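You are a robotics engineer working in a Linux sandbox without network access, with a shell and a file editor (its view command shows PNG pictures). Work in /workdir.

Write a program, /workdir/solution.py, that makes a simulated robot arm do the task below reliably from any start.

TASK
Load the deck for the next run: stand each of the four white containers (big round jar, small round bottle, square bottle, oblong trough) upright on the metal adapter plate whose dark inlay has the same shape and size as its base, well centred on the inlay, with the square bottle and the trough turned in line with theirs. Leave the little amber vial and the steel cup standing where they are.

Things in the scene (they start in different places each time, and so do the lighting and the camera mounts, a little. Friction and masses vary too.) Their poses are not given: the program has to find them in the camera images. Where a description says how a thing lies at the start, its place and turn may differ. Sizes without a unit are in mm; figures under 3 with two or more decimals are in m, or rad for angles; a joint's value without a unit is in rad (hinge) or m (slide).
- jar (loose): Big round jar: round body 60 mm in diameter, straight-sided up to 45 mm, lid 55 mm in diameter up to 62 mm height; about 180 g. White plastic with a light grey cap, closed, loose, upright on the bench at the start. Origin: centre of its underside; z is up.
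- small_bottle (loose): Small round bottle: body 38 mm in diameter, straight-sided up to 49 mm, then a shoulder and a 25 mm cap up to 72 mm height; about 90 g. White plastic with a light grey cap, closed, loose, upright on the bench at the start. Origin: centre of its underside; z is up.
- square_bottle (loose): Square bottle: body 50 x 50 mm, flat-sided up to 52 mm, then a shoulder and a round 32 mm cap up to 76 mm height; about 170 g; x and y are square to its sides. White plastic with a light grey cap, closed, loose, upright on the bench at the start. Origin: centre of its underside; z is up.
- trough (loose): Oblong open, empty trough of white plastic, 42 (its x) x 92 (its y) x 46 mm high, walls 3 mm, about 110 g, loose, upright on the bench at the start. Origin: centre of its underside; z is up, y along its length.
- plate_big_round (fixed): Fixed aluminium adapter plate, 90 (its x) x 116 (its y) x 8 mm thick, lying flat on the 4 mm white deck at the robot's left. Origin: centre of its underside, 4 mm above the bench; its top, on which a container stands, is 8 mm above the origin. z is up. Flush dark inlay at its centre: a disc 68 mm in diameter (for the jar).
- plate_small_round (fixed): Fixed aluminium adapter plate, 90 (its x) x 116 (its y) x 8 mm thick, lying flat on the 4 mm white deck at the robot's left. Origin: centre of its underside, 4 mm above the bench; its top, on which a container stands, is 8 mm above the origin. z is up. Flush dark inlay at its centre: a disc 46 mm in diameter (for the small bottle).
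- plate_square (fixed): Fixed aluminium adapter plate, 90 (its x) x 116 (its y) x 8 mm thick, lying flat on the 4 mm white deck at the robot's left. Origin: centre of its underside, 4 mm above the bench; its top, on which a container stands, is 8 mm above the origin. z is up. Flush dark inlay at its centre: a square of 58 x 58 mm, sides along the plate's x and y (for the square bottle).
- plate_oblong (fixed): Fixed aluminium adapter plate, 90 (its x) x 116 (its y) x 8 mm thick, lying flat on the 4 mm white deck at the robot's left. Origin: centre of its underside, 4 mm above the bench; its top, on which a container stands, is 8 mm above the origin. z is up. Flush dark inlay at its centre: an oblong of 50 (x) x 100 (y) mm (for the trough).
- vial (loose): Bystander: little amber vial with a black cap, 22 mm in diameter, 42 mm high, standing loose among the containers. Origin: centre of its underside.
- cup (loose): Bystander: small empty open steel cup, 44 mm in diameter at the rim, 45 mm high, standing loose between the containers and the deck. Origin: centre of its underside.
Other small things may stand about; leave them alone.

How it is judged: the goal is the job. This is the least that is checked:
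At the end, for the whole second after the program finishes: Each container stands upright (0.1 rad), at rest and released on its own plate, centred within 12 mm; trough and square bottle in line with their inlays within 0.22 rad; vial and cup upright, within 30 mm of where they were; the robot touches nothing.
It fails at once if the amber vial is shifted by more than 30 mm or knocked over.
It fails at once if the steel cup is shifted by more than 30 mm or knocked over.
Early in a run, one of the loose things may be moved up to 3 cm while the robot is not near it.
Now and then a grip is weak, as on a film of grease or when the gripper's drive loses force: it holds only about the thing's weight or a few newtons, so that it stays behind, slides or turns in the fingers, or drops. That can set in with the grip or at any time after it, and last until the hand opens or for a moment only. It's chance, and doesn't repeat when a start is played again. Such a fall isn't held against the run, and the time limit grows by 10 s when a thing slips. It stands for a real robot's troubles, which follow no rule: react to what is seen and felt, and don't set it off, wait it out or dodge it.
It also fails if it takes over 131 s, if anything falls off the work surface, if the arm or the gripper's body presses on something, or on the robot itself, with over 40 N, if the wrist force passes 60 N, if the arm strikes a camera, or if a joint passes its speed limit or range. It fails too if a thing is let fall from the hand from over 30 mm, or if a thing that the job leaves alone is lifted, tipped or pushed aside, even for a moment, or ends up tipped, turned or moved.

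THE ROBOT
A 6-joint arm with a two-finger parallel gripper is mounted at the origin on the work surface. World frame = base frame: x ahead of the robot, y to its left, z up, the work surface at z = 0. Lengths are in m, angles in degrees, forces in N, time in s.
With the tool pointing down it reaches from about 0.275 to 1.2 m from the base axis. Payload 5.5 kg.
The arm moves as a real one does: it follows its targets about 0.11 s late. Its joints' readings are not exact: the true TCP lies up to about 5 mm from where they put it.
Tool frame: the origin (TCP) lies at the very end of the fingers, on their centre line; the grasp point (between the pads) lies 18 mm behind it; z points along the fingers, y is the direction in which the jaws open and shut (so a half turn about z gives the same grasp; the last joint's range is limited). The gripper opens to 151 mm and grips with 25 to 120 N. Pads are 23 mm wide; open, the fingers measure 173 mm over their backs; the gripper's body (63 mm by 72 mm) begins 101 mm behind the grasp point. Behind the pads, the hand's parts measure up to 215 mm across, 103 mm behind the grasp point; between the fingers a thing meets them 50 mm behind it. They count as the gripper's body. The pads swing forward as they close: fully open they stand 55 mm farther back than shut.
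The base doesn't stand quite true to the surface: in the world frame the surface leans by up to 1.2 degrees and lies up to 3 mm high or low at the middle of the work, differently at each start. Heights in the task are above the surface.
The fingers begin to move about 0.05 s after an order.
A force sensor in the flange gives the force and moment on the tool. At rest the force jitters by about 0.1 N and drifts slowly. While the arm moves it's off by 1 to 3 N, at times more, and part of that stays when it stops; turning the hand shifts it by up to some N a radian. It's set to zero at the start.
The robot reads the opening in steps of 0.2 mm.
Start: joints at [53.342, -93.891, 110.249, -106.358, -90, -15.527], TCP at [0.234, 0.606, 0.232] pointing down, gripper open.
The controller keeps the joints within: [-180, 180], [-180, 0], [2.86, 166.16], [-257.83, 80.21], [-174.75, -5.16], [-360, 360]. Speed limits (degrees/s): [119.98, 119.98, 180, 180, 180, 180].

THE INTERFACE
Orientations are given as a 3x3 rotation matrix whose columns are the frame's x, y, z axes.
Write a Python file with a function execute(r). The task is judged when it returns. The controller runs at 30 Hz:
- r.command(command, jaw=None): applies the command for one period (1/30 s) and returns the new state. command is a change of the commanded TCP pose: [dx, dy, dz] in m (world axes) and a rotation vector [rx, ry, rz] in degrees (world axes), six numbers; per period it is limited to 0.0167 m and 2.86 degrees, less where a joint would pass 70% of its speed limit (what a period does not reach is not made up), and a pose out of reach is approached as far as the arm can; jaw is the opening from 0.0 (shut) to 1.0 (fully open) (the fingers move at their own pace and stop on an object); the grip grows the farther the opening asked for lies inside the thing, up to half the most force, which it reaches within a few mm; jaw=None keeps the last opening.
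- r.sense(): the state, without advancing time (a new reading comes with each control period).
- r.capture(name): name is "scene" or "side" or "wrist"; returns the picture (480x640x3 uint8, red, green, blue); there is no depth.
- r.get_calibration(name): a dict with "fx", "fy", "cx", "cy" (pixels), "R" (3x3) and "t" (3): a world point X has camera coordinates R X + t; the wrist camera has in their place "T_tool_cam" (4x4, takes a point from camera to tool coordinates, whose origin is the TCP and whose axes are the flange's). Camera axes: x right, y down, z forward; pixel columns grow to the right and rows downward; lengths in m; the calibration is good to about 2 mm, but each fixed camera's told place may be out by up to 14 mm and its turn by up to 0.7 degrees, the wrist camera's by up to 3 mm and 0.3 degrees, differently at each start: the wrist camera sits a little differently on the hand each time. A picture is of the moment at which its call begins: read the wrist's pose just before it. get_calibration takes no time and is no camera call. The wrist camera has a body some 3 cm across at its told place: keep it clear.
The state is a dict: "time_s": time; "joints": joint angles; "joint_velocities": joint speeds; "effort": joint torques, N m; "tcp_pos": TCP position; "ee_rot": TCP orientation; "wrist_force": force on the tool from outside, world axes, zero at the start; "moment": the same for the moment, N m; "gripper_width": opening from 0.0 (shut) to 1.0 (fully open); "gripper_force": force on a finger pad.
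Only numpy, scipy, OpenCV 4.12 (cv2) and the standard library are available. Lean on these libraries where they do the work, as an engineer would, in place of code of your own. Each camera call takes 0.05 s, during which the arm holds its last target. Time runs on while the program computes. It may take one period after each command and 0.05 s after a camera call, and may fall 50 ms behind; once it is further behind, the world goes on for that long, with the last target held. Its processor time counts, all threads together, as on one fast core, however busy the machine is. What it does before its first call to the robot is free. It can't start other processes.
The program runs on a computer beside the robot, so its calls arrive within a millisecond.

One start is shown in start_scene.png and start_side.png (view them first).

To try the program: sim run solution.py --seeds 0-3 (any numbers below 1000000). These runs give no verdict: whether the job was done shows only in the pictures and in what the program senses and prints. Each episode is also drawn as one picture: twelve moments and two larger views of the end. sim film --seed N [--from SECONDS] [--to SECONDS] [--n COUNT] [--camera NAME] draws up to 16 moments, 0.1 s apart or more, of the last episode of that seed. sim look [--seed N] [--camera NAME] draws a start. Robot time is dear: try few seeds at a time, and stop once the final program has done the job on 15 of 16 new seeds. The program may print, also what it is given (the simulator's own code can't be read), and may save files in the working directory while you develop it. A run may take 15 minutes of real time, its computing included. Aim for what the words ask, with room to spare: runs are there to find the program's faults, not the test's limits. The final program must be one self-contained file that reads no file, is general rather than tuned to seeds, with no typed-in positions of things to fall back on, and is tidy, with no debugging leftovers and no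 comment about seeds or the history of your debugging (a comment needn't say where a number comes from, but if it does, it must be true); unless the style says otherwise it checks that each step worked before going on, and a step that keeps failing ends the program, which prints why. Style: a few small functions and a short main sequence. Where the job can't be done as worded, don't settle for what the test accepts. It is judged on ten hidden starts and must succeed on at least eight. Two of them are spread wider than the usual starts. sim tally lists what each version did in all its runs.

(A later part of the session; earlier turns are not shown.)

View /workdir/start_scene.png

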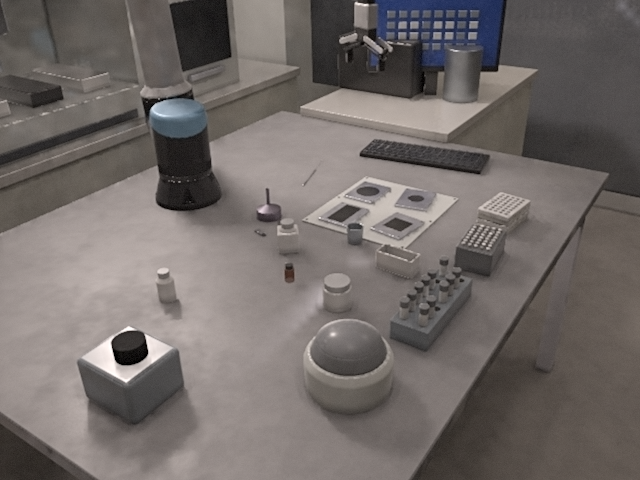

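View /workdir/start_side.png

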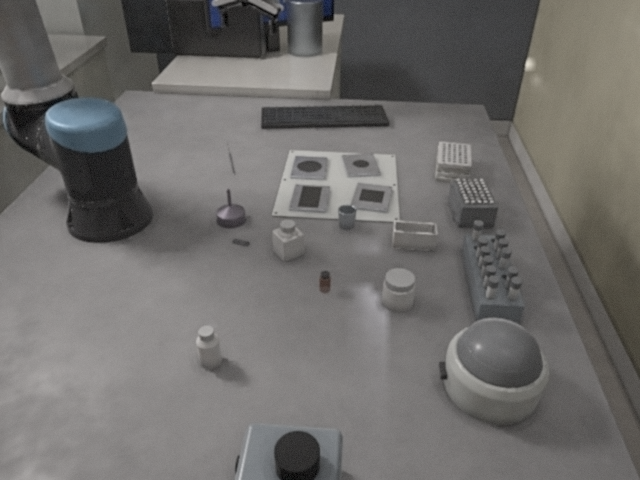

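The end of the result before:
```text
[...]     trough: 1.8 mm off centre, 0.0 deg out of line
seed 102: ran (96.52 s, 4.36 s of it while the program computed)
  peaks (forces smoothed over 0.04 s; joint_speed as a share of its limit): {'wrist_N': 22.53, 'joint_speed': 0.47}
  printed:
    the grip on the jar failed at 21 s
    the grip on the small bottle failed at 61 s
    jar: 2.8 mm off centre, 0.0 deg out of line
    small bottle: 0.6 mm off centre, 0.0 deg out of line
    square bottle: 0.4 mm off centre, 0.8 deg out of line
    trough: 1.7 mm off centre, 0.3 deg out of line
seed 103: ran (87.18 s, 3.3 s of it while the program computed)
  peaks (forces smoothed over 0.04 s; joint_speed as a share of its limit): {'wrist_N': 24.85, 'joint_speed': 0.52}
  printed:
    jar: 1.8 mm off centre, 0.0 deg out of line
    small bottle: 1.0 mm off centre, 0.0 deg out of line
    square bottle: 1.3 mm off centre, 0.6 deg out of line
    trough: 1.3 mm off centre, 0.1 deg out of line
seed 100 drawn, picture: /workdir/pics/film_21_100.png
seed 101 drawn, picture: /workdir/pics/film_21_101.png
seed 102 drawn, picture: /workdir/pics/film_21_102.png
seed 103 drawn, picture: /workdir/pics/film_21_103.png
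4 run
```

```bash
cd /workdir; cat > ends.py <<'E'
import sys,glob,cv2,numpy as np,os
im=[]
for s in sys.argv[1:]:
    f=max(glob.glob(f'pics/film_*_{s}.png'),key=os.path.getmtime);x=cv2.imread(f)
    e=x[675:].copy();st=cv2.resize(x[50:200,60:260],(600,450));e=np.hstack([st,e]);cv2.putText(e,s,(10,40),0,1.2,(0,255,255),2);im.append(e)
cv2.imwrite('m.png',np.vstack(im))
E
python3 ends.py 100 101 102 103; sim film --seed 101 --from 53.5 --to 58 --n 12 --camera wrist; sim film --seed 102 --from 59.5 --to 64 --n 12 --camera wrist; sim tally
```

View /workdir/m.png

```text
picture: /workdir/pics/part_1_101.png
picture: /workdir/pics/part_2_102.png
version 1, p0.py: 1 runs, on seeds 1; peak wrist force 0 N, highest fall 0 mm, largest shift of a thing to be left alone 0 mm
version 2, p1.py: 2 runs, on seeds 2,6; peak wrist force 3 N, highest fall 0 mm, largest shift of a thing to be left alone 0 mm
version 3, p1.py: 3 runs, on seeds 13,17,21; peak wrist force 3 N, highest fall 0 mm, largest shift of a thing to be left alone 0 mm
version 4, dbg.py: 1 runs, on seeds 2; peak wrist force 14 N, highest fall 0 mm, largest shift of a thing to be left alone 0 mm
version 5, dbg.py: 1 runs, on seeds 13; peak wrist force 17 N, highest fall 0 mm, largest shift of a thing to be left alone 0 mm
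version 6, dbg.py: 4 runs, on seeds 6,16,21-22; peak wrist force 15 N, highest fall 0 mm, largest shift of a thing to be left alone 0 mm
version 7, dbg.py: 4 runs, on seeds 30-33; peak wrist force 15 N, highest fall 0 mm, largest shift of a thing to be left alone 0 mm
version 8, force.py: 1 runs, on seeds 40; peak wrist force 14 N, highest fall 8 mm, largest shift of a thing to be left alone 0 mm
version 9, solution.py as it stands: 4 runs, on seeds 100-103; peak wrist force 25 N, highest fall 0 mm, largest shift of a thing to be left alone 0 mm
```

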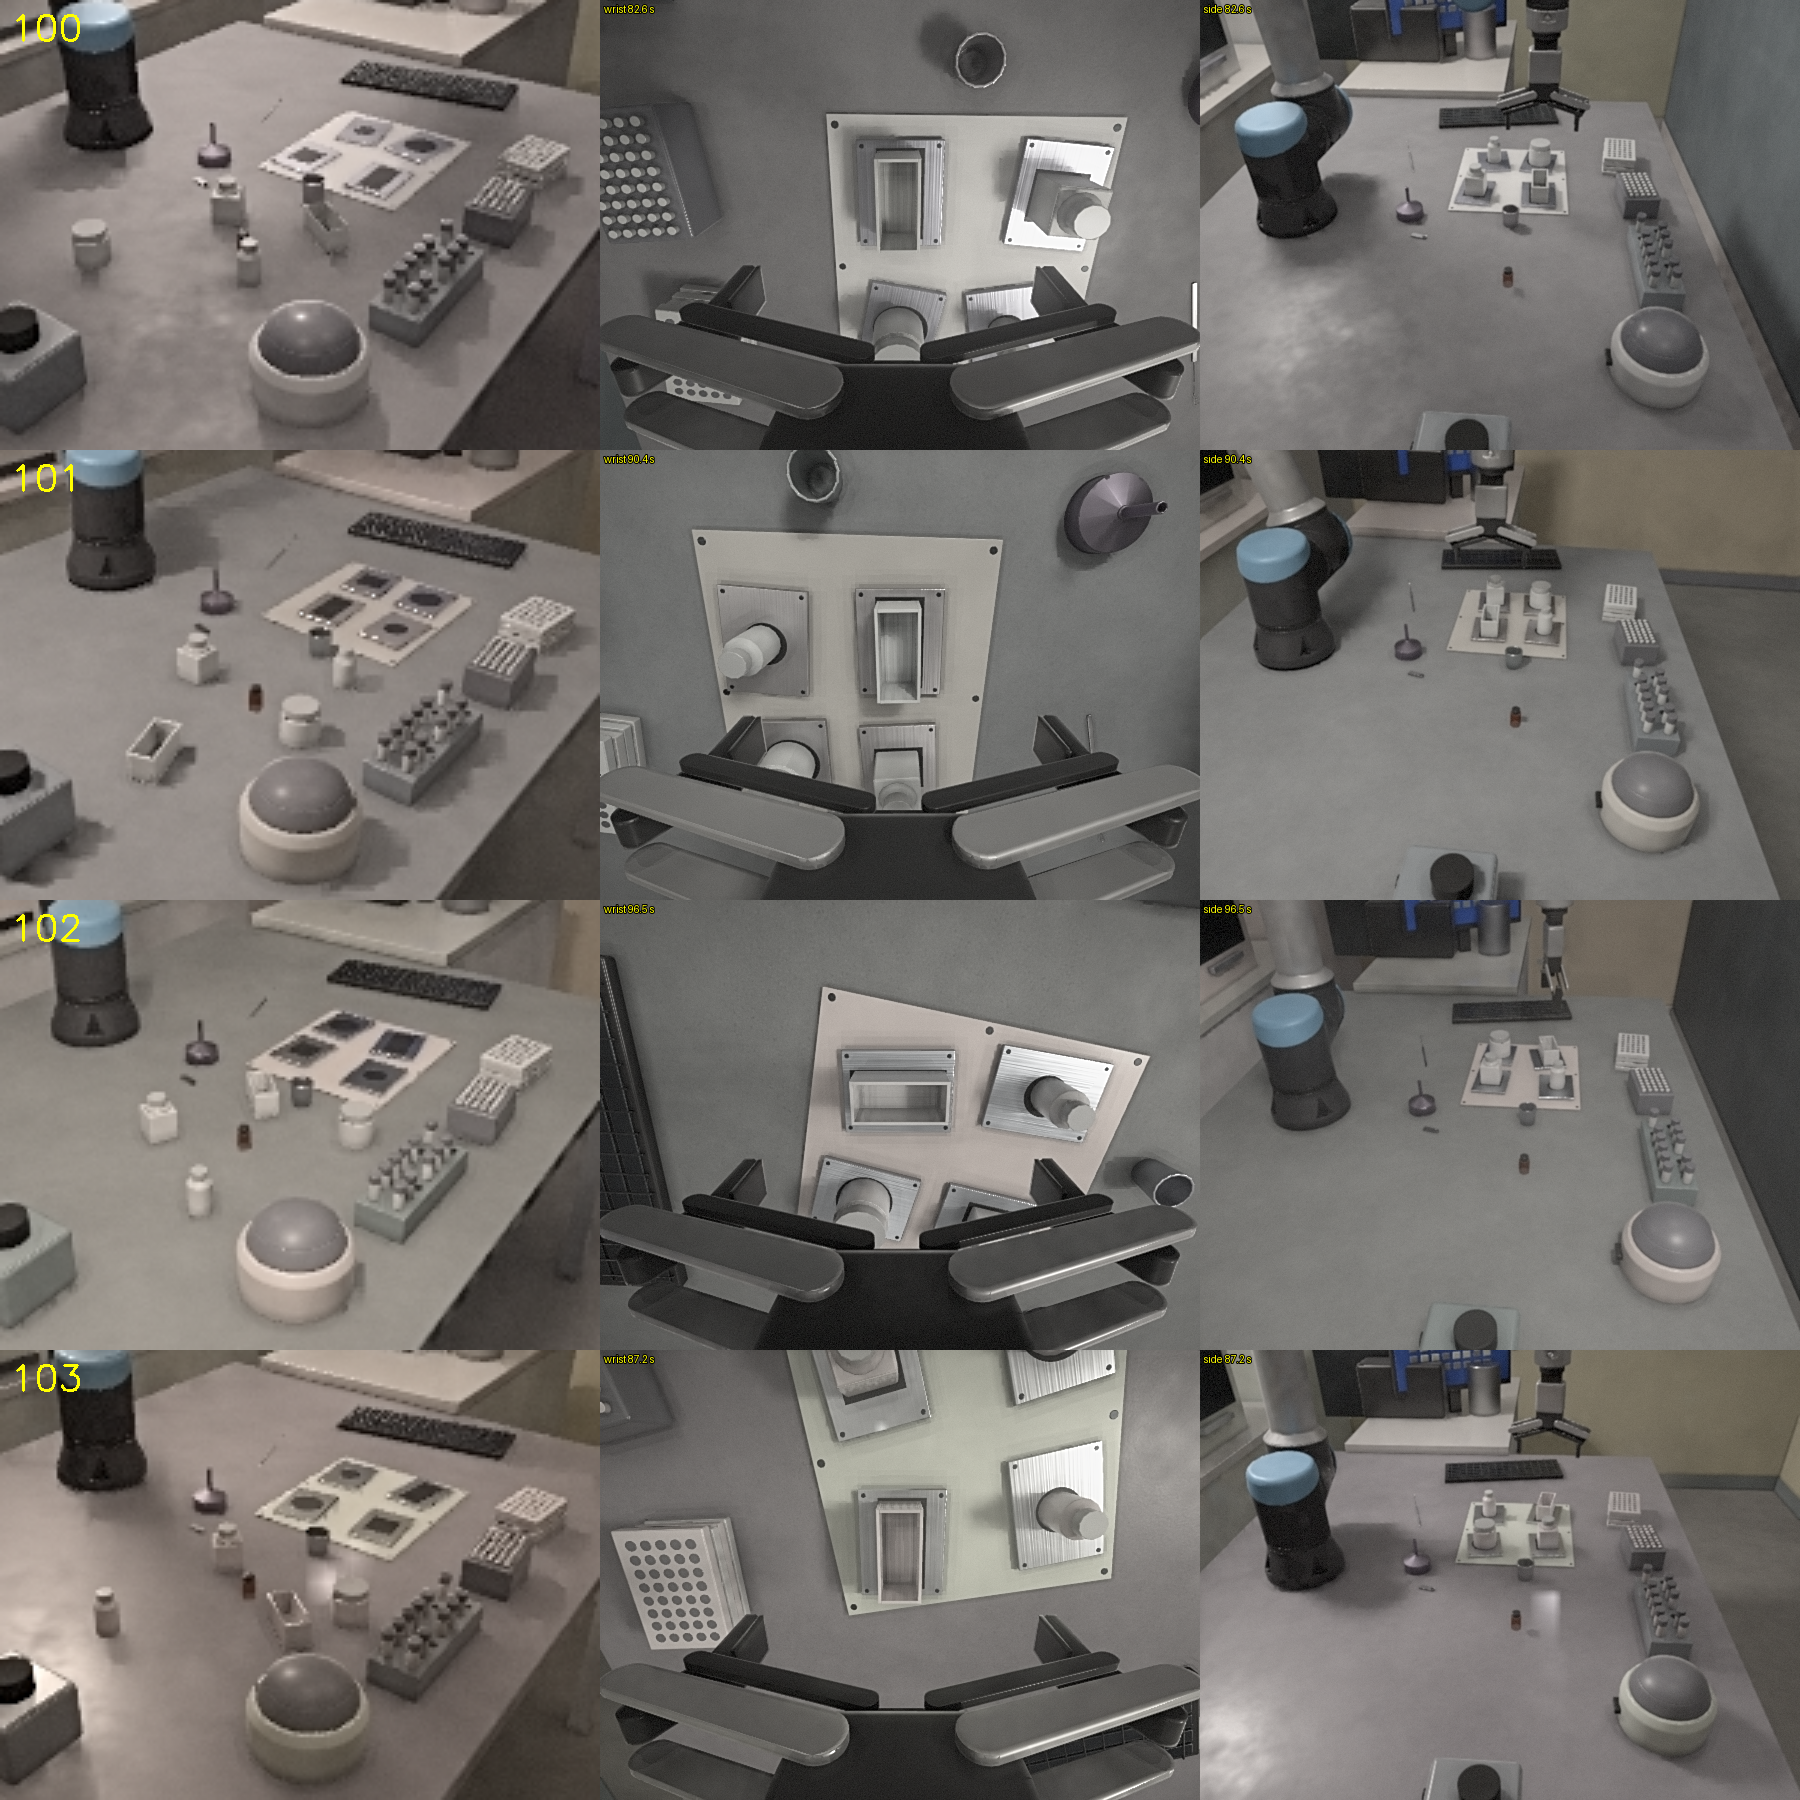

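View /workdir/pics/part_1_101.png

View /workdir/pics/part_2_102.png

```bash
cd /workdir; sim run solution.py --seeds 104-107; python3 ends.py 104 105 106 107
```

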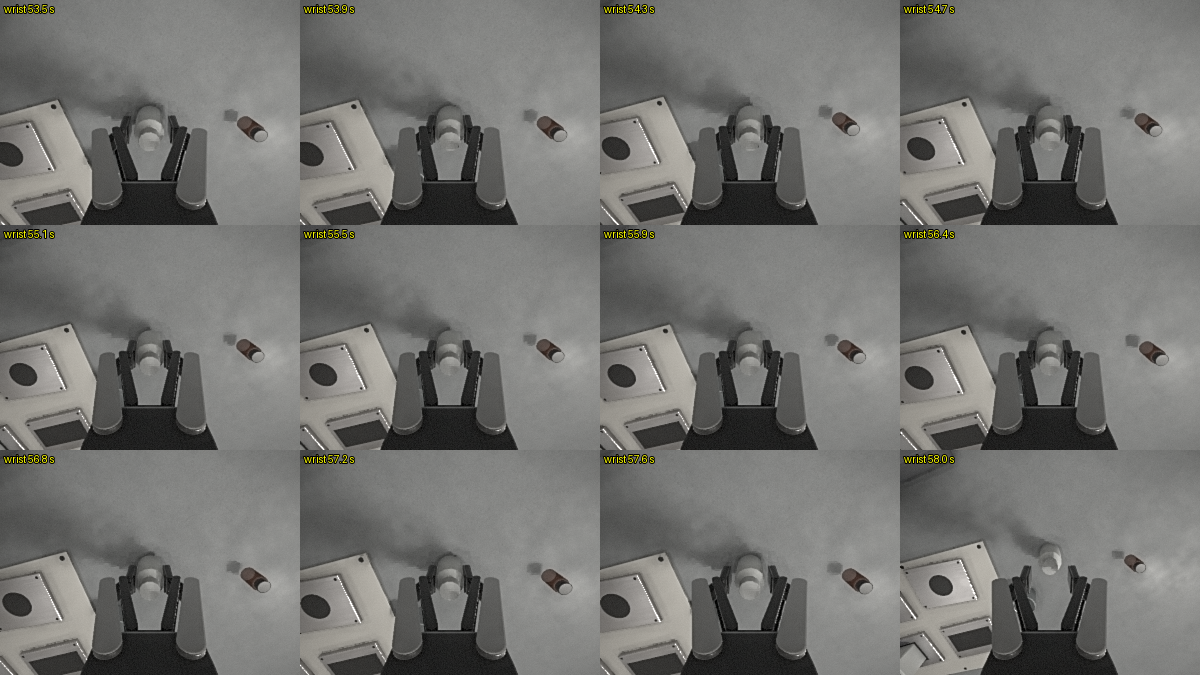

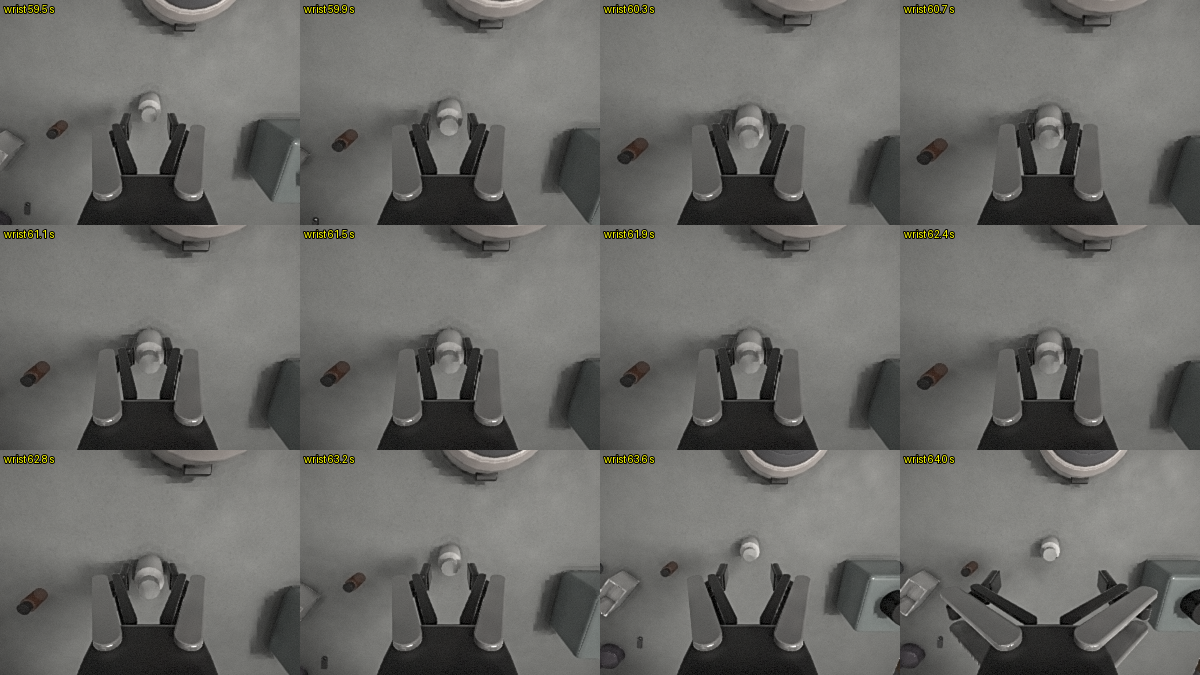

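```text
seed 104: ran (82.93 s, 2.82 s of it while the program computed)
  peaks (forces smoothed over 0.04 s; joint_speed as a share of its limit): {'wrist_N': 20.43, 'joint_speed': 0.45}
  printed:
    jar: 0.9 mm off centre, 0.0 deg out of line
    small bottle: 2.0 mm off centre, 0.0 deg out of line
    square bottle: 0.4 mm off centre, 1.0 deg out of line
    trough: 2.2 mm off centre, 0.1 deg out of line
seed 105: ran (80.42 s, 2.73 s of it while the program computed)
  peaks (forces smoothed over 0.04 s; joint_speed as a share of its limit): {'wrist_N': 19.53, 'joint_speed': 0.45}
  printed:
    jar: 0.4 mm off centre, 0.0 deg out of line
    small bottle: 1.3 mm off centre, 0.0 deg out of line
    square bottle: 0.9 mm off centre, 0.2 deg out of line
    trough: 1.6 mm off centre, 0.0 deg out of line
seed 106: ran (90.96 s, 3.14 s of it while the program computed)
  peaks (forces smoothed over 0.04 s; joint_speed as a share of its limit): {'wrist_N': 21.76, 'joint_speed': 0.43}
  printed:
    the grip on the trough failed at 57 s
    jar: 2.0 mm off centre, 0.0 deg out of line
    small bottle: 0.6 mm off centre, 0.0 deg out of line
    square bottle: 1.0 mm off centre, 0.0 deg out of line
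    trough: 1.7 mm off centre, 0.3 deg out of line
seed 107: ran (83.68 s, 3.05 s of it while the program computed)
  peaks (forces smoothed over 0.04 s; joint_speed as a share of its limit): {'wrist_N': 24.29, 'joint_speed': 0.48}
  printed:
    jar: 0.4 mm off centre, 0.0 deg out of line
    small bottle: 1.0 mm off centre, 0.0 deg out of line
    square bottle: 0.3 mm off centre, 0.0 deg out of line
    trough: 3.0 mm off centre, 0.0 deg out of line
seed 104 drawn, picture: /workdir/pics/film_25_104.png
seed 105 drawn, picture: /workdir/pics/film_25_105.png
seed 106 drawn, picture: /workdir/pics/film_25_106.png
seed 107 drawn, picture: /workdir/pics/film_25_107.png
4 run
```

View /workdir/m.png

```bash
cd /workdir; sim run solution.py --seeds 108-111
```

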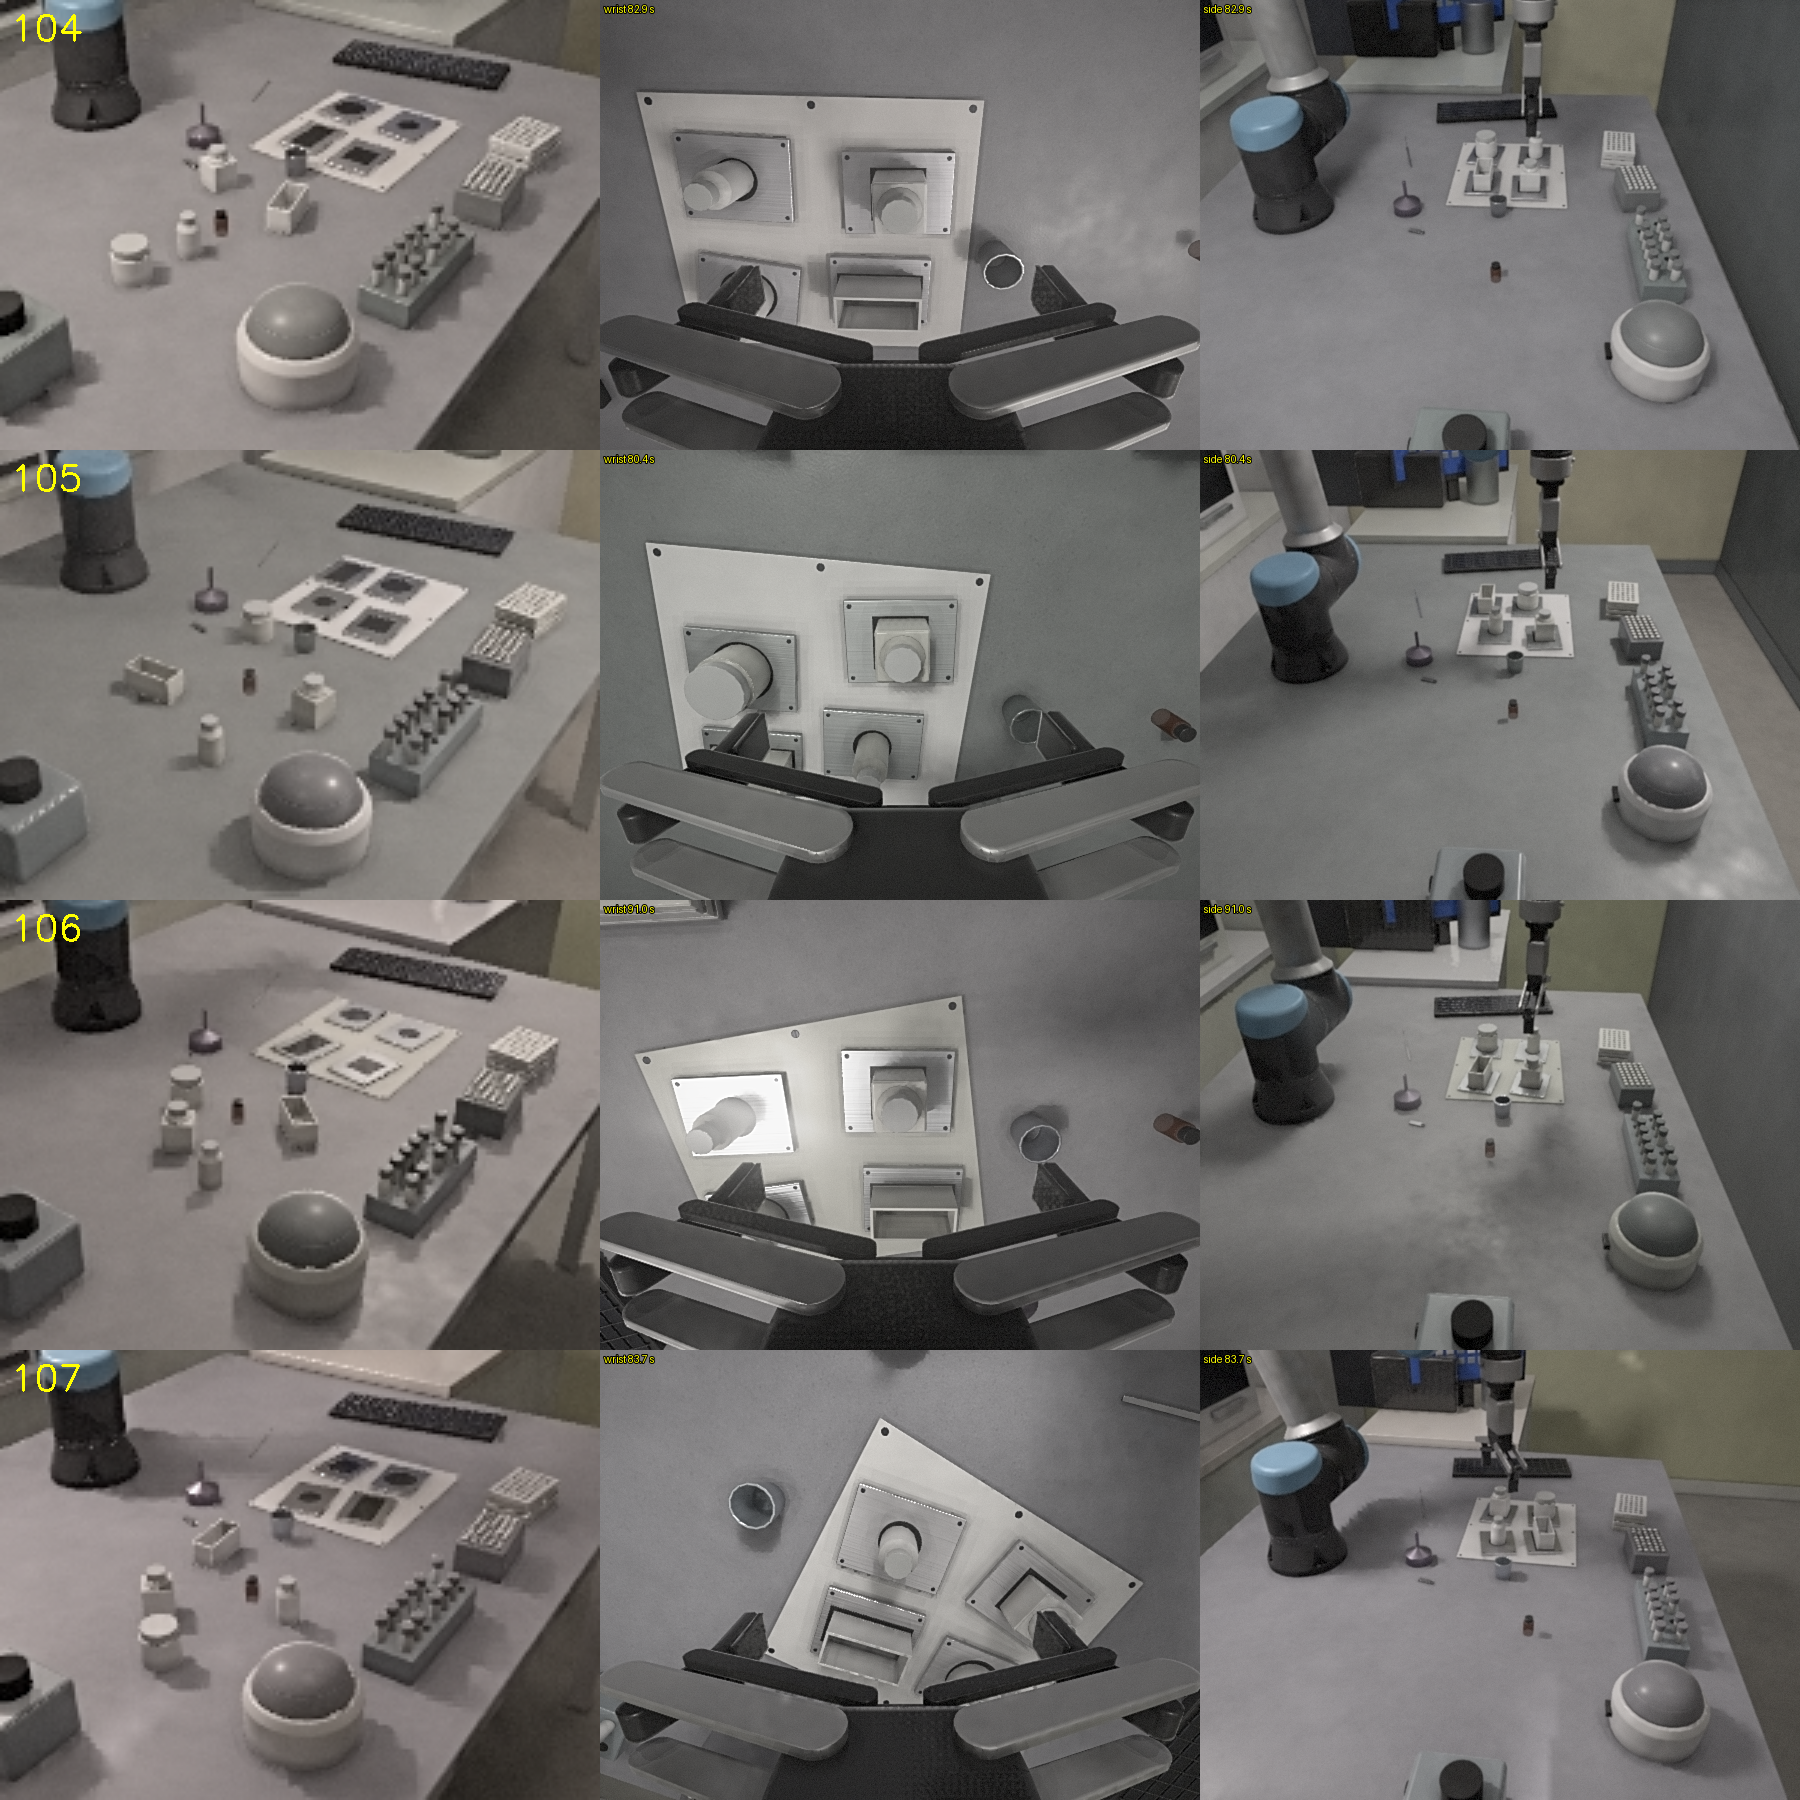

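```text
seed 108: ran (77.68 s, 2.51 s of it while the program computed)
  peaks (forces smoothed over 0.04 s; joint_speed as a share of its limit): {'wrist_N': 20.04, 'joint_speed': 0.52}
  printed:
    jar: 0.8 mm off centre, 0.0 deg out of line
    small bottle: 2.0 mm off centre, 0.0 deg out of line
    square bottle: 1.3 mm off centre, 0.6 deg out of line
    trough: 1.9 mm off centre, 0.3 deg out of line
seed 109: ran (81.38 s, 2.52 s of it while the program computed)
  peaks (forces smoothed over 0.04 s; joint_speed as a share of its limit): {'wrist_N': 23.53, 'joint_speed': 0.52}
  printed:
    jar: 1.8 mm off centre, 0.0 deg out of line
    small bottle: 1.3 mm off centre, 0.0 deg out of line
    square bottle: 1.0 mm off centre, 0.0 deg out of line
    trough: 1.2 mm off centre, 0.2 deg out of line
seed 110: ran (95.32 s, 3.26 s of it while the program computed)
  peaks (forces smoothed over 0.04 s; joint_speed as a share of its limit): {'wrist_N': 22.45, 'joint_speed': 0.41}
  printed:
    the grip on the small bottle failed at 20 s
    jar: 0.9 mm off centre, 0.0 deg out of line
    small bottle: 0.5 mm off centre, 0.0 deg out of line
    square bottle: 0.4 mm off centre, 0.6 deg out of line
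    trough: 2.9 mm off centre, 0.2 deg out of line
seed 111: ran (102.72 s, 4.77 s of it while the program computed)
  peaks (forces smoothed over 0.04 s; joint_speed as a share of its limit): {'wrist_N': 25.29, 'joint_speed': 0.53}
  printed:
    the grip on the square bottle failed at 43 s
    the grip on the square bottle failed at 53 s
    jar: 0.9 mm off centre, 0.0 deg out of line
    small bottle: 0.6 mm off centre, 0.0 deg out of line
    square bottle: 1.8 mm off centre, 0.6 deg out of line
    trough: 1.3 mm off centre, 0.0 deg out of line
seed 108 drawn, picture: /workdir/pics/film_29_108.png
seed 109 drawn, picture: /workdir/pics/film_29_109.png
seed 110 drawn, picture: /workdir/pics/film_29_110.png
seed 111 drawn, picture: /workdir/pics/film_29_111.png
4 run
```

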